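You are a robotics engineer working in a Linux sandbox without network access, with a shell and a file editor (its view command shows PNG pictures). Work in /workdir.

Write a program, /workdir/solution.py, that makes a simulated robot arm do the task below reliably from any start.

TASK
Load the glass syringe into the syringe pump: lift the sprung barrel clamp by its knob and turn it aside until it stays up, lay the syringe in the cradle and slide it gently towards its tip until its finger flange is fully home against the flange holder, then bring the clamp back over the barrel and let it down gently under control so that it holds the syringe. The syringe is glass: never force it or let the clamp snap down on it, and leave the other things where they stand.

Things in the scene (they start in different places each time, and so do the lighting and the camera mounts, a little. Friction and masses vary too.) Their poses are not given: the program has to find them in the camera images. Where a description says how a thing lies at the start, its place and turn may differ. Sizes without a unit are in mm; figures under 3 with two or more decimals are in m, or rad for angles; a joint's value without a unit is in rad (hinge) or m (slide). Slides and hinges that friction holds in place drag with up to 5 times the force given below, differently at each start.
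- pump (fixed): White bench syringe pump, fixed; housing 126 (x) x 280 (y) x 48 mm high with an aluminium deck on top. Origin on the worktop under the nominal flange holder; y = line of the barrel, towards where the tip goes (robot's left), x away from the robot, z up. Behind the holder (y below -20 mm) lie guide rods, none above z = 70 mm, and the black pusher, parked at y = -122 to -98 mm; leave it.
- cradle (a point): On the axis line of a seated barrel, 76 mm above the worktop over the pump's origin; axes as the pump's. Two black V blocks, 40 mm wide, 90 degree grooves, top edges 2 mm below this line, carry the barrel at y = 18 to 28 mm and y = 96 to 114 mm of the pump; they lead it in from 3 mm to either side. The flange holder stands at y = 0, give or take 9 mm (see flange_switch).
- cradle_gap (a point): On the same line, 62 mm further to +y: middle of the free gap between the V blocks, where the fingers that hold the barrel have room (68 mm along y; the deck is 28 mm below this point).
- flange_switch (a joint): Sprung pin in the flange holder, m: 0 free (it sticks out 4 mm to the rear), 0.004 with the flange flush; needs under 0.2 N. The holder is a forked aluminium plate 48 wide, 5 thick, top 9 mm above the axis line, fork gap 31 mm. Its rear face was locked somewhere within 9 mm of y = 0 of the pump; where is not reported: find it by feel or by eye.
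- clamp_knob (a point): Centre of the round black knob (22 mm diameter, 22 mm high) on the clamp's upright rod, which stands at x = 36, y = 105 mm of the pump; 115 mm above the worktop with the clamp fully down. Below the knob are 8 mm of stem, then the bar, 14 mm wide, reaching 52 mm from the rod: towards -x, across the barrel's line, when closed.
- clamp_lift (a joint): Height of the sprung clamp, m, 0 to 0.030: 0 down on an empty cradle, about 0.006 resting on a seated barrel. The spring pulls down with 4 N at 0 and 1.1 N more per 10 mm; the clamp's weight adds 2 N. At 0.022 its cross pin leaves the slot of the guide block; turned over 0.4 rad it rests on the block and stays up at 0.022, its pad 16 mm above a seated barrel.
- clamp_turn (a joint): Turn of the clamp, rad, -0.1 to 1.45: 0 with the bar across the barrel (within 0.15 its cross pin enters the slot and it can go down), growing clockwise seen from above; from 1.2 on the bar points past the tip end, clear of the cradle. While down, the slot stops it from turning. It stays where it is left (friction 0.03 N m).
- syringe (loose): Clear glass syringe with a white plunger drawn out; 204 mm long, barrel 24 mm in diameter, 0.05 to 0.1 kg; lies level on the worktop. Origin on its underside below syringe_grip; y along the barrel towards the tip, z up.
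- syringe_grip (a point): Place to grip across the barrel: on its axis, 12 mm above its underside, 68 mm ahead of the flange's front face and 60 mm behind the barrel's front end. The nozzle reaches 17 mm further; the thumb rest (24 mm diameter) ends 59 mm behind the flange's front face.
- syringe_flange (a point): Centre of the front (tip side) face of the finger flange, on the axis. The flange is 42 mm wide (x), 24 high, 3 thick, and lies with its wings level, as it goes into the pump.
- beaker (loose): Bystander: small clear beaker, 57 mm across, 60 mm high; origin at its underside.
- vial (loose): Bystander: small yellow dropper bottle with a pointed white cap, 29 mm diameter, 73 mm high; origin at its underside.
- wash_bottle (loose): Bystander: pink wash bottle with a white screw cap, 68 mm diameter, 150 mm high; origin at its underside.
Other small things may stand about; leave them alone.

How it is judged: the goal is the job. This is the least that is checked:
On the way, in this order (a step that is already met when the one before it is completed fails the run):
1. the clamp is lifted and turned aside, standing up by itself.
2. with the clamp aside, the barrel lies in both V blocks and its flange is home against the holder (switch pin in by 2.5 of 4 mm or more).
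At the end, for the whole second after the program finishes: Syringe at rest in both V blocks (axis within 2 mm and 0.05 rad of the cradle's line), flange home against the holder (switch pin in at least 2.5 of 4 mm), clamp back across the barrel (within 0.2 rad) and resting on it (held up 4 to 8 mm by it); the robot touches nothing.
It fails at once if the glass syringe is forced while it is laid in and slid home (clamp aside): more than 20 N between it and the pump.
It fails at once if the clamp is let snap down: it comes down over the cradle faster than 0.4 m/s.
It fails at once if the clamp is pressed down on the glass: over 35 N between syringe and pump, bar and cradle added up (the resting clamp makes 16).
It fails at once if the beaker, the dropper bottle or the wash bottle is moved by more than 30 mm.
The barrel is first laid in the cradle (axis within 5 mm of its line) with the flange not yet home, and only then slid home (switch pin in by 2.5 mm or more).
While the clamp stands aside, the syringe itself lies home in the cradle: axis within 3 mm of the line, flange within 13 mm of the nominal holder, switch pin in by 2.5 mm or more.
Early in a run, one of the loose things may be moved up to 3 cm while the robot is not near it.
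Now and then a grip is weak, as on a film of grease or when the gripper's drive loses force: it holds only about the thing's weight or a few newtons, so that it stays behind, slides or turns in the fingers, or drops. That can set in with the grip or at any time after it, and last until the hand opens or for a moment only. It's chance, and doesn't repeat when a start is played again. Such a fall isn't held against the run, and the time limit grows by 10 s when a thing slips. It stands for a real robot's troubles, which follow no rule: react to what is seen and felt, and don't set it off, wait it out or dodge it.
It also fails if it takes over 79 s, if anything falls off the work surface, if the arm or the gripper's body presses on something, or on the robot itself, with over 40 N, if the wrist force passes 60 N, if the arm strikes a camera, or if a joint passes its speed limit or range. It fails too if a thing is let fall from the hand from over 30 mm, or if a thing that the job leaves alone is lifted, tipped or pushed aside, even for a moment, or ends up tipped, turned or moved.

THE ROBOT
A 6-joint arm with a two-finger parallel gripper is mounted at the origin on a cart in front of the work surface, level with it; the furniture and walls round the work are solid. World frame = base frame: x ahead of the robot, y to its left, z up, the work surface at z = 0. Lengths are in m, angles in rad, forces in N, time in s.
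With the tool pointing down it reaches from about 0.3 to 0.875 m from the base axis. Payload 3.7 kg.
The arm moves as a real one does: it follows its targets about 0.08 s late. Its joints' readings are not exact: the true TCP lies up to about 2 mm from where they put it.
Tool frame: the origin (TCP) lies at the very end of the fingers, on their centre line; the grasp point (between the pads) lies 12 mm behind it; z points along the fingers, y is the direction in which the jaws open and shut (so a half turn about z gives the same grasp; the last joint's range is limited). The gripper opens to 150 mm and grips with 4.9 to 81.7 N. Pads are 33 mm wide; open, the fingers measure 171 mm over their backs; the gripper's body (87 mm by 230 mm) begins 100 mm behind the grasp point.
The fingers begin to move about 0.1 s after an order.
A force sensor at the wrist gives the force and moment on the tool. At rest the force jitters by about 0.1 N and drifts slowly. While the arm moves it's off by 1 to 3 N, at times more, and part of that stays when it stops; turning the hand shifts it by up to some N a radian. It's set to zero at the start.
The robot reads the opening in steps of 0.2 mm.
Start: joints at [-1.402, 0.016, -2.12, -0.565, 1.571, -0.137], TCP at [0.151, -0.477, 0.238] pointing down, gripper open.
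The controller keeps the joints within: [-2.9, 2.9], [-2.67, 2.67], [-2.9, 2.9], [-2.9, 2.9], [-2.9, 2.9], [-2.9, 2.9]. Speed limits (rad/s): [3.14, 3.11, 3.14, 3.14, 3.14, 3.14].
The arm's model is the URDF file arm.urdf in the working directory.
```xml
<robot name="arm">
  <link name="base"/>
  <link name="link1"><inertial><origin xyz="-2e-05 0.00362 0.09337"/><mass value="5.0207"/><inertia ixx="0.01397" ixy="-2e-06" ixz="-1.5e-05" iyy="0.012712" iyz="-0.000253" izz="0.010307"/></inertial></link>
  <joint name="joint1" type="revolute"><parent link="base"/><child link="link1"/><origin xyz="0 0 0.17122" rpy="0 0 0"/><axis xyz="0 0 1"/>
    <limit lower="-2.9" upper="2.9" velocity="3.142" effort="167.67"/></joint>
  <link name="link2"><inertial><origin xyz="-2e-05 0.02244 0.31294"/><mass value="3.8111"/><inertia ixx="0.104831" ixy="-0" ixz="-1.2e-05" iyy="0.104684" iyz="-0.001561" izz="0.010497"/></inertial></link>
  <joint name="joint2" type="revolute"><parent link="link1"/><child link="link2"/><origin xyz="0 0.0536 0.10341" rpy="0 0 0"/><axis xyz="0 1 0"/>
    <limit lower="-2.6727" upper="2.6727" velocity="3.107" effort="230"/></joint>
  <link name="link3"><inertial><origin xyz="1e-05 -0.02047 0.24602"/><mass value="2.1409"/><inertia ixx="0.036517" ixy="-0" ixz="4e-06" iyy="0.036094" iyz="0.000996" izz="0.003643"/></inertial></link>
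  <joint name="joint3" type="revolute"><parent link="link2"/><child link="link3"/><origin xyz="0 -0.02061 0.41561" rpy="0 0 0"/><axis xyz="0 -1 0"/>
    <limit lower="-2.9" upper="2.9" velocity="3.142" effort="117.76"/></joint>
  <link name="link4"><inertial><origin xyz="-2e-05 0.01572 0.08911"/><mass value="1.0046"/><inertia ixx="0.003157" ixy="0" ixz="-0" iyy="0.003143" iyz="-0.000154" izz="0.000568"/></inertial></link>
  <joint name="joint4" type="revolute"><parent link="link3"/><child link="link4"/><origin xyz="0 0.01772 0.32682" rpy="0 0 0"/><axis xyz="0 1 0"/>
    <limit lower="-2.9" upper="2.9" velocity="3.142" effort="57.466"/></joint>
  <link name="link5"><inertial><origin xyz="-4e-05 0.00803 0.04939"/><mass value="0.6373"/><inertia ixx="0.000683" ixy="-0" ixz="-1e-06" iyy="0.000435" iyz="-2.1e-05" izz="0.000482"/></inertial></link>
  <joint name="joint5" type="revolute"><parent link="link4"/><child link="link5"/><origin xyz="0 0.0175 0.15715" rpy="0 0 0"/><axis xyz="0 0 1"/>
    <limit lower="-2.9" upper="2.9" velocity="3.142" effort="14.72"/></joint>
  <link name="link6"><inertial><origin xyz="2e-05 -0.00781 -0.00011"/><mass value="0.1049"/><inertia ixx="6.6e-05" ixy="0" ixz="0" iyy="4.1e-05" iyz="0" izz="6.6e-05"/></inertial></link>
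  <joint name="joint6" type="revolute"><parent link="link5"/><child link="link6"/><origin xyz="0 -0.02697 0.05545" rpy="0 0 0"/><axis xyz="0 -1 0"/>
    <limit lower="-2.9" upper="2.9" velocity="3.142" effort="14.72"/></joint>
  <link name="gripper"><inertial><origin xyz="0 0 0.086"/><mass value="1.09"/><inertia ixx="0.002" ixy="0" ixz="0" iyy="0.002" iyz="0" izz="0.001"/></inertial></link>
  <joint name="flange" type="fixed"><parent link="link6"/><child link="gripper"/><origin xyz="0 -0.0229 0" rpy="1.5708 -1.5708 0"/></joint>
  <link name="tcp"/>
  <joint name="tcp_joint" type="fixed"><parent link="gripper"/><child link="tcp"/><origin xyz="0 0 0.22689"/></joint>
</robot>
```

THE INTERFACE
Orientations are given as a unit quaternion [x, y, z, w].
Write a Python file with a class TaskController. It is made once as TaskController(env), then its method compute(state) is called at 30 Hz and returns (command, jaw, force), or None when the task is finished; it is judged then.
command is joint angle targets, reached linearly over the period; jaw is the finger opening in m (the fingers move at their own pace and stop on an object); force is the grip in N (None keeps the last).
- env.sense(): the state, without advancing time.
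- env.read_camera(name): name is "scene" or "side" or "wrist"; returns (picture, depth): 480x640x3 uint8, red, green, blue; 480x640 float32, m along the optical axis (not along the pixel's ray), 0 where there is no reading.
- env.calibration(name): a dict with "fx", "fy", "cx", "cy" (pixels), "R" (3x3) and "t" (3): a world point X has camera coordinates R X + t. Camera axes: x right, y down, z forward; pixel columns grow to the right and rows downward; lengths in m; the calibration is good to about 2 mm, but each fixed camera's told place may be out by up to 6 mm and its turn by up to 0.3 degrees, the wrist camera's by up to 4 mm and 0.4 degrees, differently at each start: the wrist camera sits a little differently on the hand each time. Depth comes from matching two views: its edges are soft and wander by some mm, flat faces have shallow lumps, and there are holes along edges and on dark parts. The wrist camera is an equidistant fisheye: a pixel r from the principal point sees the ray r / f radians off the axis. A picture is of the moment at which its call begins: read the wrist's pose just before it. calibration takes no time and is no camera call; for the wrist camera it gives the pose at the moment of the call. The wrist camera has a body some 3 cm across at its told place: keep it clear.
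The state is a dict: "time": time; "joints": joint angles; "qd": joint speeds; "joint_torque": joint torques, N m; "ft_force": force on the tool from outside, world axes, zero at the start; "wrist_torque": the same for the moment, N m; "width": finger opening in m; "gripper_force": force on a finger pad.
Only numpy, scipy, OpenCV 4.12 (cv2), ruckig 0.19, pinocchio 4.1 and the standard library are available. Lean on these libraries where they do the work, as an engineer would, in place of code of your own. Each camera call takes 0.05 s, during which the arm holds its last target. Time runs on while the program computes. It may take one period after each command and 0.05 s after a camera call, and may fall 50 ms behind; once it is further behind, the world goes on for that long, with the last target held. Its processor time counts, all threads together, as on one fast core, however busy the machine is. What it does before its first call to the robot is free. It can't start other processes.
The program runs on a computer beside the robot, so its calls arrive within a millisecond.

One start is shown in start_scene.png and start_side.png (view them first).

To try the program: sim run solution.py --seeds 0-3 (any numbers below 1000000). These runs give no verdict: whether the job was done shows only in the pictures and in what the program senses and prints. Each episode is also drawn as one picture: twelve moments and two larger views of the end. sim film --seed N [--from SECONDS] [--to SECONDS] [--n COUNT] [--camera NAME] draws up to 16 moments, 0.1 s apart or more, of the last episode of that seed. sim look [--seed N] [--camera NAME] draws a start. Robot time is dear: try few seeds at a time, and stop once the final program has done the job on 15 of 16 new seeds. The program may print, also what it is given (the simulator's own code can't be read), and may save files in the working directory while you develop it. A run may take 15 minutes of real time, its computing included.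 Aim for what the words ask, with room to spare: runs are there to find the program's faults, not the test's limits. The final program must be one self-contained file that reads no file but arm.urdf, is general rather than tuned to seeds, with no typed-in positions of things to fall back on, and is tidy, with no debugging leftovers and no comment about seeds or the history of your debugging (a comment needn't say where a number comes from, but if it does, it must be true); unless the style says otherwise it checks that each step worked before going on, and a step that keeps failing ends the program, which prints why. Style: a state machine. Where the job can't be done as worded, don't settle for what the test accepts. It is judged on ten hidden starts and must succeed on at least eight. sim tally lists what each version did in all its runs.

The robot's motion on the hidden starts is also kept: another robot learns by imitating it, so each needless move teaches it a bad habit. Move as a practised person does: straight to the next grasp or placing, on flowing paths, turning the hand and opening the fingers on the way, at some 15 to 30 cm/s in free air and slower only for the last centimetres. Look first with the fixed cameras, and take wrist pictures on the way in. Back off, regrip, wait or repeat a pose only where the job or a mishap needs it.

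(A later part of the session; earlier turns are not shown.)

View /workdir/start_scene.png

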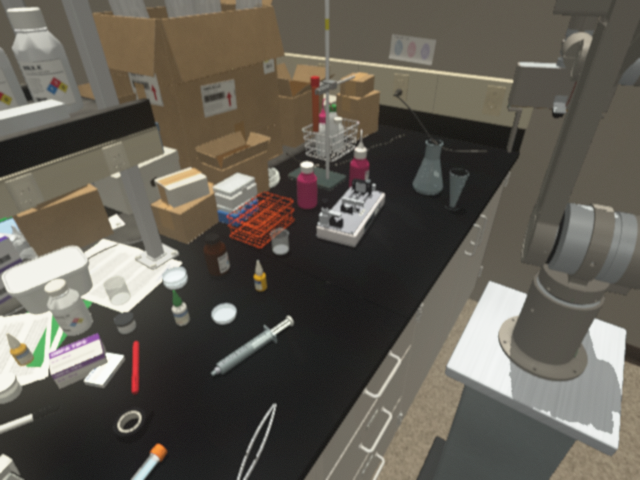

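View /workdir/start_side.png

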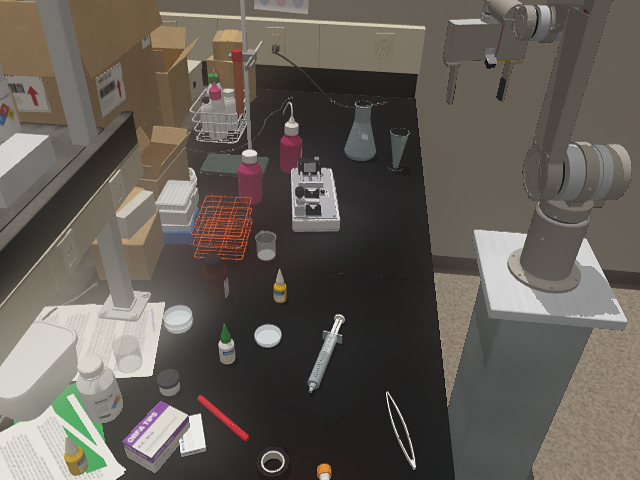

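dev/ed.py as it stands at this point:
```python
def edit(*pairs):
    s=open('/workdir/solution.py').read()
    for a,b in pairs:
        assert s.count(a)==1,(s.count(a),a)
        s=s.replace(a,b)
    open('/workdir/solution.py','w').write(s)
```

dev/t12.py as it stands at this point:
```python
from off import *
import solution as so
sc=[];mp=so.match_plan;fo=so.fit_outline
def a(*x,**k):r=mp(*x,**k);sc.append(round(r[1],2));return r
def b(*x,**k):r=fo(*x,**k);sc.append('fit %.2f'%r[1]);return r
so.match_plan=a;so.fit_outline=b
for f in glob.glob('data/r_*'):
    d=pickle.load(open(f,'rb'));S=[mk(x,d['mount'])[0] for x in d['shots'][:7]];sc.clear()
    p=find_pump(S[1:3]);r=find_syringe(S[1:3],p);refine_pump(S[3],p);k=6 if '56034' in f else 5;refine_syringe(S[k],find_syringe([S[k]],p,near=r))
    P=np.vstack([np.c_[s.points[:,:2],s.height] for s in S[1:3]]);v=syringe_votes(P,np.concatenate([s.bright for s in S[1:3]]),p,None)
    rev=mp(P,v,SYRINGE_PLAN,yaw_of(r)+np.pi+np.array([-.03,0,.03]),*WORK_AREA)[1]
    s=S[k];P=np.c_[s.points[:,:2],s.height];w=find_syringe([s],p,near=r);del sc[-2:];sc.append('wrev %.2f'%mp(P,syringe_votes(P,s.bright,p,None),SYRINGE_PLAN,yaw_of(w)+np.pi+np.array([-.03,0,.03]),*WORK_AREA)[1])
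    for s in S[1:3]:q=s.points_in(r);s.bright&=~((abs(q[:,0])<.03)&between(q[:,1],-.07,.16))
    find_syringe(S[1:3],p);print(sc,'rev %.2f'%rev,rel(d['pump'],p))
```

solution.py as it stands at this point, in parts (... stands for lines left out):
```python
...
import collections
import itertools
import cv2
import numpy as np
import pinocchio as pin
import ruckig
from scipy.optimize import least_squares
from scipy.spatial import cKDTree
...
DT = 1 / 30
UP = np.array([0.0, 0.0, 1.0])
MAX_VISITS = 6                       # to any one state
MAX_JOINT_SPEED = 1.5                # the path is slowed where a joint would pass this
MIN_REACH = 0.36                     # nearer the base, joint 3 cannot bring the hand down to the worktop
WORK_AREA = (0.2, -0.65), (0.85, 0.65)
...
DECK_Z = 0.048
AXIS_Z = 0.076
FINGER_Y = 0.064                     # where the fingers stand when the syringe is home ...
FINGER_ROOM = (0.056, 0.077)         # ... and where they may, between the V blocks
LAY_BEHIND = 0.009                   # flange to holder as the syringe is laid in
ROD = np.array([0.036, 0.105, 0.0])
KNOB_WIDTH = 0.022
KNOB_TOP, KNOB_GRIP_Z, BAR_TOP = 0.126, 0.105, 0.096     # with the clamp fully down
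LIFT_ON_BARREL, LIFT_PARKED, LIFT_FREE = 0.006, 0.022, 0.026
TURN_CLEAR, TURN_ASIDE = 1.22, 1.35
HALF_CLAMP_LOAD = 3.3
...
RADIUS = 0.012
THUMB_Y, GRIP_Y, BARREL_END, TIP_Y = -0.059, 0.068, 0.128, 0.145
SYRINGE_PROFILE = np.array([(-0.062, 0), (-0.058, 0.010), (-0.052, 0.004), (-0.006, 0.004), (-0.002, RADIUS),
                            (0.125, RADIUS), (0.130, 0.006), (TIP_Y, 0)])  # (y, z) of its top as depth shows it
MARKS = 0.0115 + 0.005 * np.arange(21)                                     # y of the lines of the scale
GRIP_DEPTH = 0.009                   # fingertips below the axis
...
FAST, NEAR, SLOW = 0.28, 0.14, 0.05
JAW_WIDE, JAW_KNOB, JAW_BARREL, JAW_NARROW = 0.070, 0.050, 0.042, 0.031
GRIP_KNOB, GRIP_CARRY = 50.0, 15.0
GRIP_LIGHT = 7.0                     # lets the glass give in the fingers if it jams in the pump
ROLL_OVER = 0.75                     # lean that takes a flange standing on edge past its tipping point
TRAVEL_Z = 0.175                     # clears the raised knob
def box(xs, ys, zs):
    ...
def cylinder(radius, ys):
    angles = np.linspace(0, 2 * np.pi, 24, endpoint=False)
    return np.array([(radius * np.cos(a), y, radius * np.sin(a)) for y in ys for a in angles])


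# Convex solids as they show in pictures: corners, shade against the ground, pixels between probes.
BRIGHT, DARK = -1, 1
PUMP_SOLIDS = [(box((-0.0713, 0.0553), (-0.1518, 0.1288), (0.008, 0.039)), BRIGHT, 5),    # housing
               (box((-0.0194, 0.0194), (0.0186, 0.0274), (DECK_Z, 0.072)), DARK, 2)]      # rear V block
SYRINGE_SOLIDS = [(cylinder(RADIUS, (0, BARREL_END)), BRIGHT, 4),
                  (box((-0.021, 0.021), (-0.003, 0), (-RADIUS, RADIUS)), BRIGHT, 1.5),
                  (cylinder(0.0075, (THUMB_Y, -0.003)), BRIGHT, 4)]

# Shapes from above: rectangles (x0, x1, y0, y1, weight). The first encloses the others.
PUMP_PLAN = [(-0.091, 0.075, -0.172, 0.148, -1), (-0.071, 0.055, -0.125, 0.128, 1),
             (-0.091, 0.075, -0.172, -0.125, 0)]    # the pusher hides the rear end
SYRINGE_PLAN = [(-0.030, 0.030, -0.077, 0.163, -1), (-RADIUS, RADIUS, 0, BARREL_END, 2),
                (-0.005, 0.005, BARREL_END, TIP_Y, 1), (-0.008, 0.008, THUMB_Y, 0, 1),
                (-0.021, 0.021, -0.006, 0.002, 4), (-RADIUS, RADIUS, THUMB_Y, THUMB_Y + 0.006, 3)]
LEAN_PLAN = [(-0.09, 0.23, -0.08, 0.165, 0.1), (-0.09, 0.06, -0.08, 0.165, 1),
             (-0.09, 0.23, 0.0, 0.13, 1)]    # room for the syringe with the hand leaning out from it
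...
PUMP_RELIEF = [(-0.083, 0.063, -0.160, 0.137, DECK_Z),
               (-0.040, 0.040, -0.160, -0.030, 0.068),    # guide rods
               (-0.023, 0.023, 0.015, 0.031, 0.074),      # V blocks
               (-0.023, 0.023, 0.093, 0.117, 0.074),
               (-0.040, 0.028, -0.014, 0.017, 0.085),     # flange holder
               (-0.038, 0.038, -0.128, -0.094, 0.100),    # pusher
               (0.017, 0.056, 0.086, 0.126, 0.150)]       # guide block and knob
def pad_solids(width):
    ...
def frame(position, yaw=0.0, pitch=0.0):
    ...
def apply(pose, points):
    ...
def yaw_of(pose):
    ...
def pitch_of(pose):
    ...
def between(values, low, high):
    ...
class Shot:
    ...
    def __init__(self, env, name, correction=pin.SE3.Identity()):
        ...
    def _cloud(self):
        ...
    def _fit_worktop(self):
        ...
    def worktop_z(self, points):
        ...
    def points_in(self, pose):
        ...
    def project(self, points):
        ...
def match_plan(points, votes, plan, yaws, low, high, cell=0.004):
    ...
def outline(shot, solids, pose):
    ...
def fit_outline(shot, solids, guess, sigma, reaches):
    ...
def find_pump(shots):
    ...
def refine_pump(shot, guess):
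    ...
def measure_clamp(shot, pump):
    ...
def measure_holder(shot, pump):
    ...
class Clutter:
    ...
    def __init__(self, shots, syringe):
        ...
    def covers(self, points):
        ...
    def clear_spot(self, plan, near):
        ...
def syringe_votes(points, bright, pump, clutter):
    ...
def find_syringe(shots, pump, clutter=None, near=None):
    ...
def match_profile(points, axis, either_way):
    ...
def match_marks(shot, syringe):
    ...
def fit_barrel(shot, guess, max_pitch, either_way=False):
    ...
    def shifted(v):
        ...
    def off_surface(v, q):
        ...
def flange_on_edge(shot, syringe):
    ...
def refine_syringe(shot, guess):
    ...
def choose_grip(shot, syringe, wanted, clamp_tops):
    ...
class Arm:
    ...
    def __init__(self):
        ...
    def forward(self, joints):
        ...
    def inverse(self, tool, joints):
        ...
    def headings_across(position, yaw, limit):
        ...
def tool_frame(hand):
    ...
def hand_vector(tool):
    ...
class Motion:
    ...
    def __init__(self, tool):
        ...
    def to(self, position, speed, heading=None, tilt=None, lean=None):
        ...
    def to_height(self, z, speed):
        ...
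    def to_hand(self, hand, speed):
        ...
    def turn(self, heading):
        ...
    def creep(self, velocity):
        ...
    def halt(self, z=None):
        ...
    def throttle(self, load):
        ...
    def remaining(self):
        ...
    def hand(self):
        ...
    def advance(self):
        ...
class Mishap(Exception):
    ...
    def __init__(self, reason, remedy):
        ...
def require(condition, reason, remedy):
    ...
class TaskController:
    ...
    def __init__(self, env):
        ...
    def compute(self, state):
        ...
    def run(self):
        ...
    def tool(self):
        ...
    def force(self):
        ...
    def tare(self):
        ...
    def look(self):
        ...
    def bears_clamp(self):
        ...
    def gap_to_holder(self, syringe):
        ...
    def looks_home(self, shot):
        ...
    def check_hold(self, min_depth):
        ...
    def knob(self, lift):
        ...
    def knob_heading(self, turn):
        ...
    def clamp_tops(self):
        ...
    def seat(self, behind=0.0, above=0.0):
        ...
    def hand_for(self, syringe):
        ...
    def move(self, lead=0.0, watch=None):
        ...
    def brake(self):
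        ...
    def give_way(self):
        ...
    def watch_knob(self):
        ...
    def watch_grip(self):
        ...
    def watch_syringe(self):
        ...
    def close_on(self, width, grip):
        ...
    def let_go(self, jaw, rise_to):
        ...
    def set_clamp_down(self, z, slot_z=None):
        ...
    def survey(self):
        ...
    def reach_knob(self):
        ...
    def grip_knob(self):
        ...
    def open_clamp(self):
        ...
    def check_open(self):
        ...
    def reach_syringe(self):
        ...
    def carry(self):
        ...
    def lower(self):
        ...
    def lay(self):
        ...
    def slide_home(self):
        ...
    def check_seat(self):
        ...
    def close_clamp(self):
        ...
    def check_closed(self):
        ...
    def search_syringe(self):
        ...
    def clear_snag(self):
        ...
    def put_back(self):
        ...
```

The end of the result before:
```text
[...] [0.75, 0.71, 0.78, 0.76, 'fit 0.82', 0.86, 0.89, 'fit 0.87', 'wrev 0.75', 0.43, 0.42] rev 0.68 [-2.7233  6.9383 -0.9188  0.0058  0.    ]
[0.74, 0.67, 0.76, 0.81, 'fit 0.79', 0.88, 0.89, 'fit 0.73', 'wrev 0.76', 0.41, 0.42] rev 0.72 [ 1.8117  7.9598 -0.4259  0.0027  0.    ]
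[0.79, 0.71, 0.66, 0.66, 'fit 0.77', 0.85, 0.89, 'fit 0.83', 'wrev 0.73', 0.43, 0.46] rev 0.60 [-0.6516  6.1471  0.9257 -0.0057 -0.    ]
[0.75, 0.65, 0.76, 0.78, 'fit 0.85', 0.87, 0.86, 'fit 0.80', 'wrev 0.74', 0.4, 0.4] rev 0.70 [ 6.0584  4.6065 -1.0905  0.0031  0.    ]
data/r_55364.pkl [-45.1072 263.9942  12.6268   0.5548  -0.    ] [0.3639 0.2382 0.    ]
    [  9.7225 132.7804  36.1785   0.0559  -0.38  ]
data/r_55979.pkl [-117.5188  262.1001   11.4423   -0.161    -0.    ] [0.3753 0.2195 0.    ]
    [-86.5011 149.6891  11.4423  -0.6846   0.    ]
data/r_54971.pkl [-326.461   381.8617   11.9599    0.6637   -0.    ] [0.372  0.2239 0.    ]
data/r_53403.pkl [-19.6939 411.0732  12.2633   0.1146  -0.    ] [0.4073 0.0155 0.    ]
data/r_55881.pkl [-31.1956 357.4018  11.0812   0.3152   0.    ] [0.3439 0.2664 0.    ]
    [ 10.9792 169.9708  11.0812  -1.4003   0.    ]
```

```bash
cd /workdir/dev; python - <<'E'
from ed import edit
edit(("-0.172, 0.148, -1), (-0.071, 0.055, -0.125, 0.128, 1)","-0.172, 0.156, -1), (-0.071, 0.055, -0.125, 0.136, 1)"),("# the pusher hides the rear end","# depth swells the front end; the pusher hides the rear"))
E
python t12.py | sed 's/.*rev//'; cd ..; sim run solution.py --seeds 100-107
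```

```text
 0.69 [-3.9477  1.632   0.6268  0.0007 -0.    ]
 0.68 [ 3.8343  0.7359 -0.5577 -0.001  -0.    ]
 0.64 [ 3.9807  2.8891 -0.0401  0.0048 -0.    ]
 0.69 [-0.3195  6.8475  0.2633 -0.0254 -0.    ]
 0.68 [-2.2545 -5.0392 -0.9188  0.0058  0.    ]
 0.72 [ 1.9933 -0.0365 -0.4259  0.0027  0.    ]
 0.60 [ 1.6707 -2.1995  0.9257  0.0143 -0.    ]
 0.70 [ 5.8436 -3.387  -1.0905  0.0031  0.    ]
seed 100: ran (25.32 s, 0.25 s of it while the program computed)
  peaks (forces smoothed over 0.04 s; joint_speed as a share of its limit): {'wrist_N': 9.55, 'joint_speed': 0.44}
  printed:
    14.0 s: the syringe has shifted in the fingers
    The syringe is loaded and clamped.
seed 101: ran (24.74 s, 0.24 s of it while the program computed)
  peaks (forces smoothed over 0.04 s; joint_speed as a share of its limit): {'wrist_N': 9.66, 'joint_speed': 0.45}
  printed:
    The syringe is loaded and clamped.
seed 102: ran (24.31 s, 0.24 s of it while the program computed)
  peaks (forces smoothed over 0.04 s; joint_speed as a share of its limit): {'wrist_N': 9.51, 'joint_speed': 0.45}
  printed:
    The syringe is loaded and clamped.
seed 103: ran (24.07 s, 0.24 s of it while the program computed)
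  peaks (forces smoothed over 0.04 s; joint_speed as a share of its limit): {'wrist_N': 9.76, 'joint_speed': 0.45}
  printed:
    The syringe is loaded and clamped.
seed 104: ran (25.05 s, 0.25 s of it while the program computed)
  peaks (forces smoothed over 0.04 s; joint_speed as a share of its limit): {'wrist_N': 9.74, 'joint_speed': 0.44}
  printed:
    The syringe is loaded and clamped.
seed 105: ran (28.31 s, 0.44 s of it while the program computed)
  peaks (forces smoothed over 0.04 s; joint_speed as a share of its limit): {'wrist_N': 9.56, 'joint_speed': 0.44}
  printed:
    10.7 s, carry: the syringe slipped out
    The syringe is loaded and clamped.
seed 106: ran (28.95 s, 0.23 s of it while the program computed)
  peaks (forces smoothed over 0.04 s; joint_speed as a share of its limit): {'wrist_N': 9.52, 'joint_speed': 0.45}
  printed:
    14.0 s, lay: the syringe stopped above the V blocks
    14.7 s, check_seat: the syringe is not home
    18.4 s, slide_home: the holder is not felt
    19.0 s, check_seat: the syringe is not home
    The syringe is loaded and clamped.
seed 107: ran (24.18 s, 0.25 s of it while the program computed)
  peaks (forces smoothed over 0.04 s; joint_speed as a share of its limit): {'wrist_N': 9.68, 'joint_speed': 0.44}
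  printed:
    The syringe is loaded and clamped.
seed 100 drawn, picture: /workdir/pics/film_51_100.png
seed 101 drawn, picture: /workdir/pics/film_51_101.png
seed 102 drawn, picture: /workdir/pics/film_51_102.png
seed 103 drawn, picture: /workdir/pics/film_51_103.png
seed 104 drawn, picture: /workdir/pics/film_51_104.png
seed 105 drawn, picture: /workdir/pics/film_51_105.png
seed 106 drawn, picture: /workdir/pics/film_51_106.png
seed 107 drawn, picture: /workdir/pics/film_51_107.png
8 run
```

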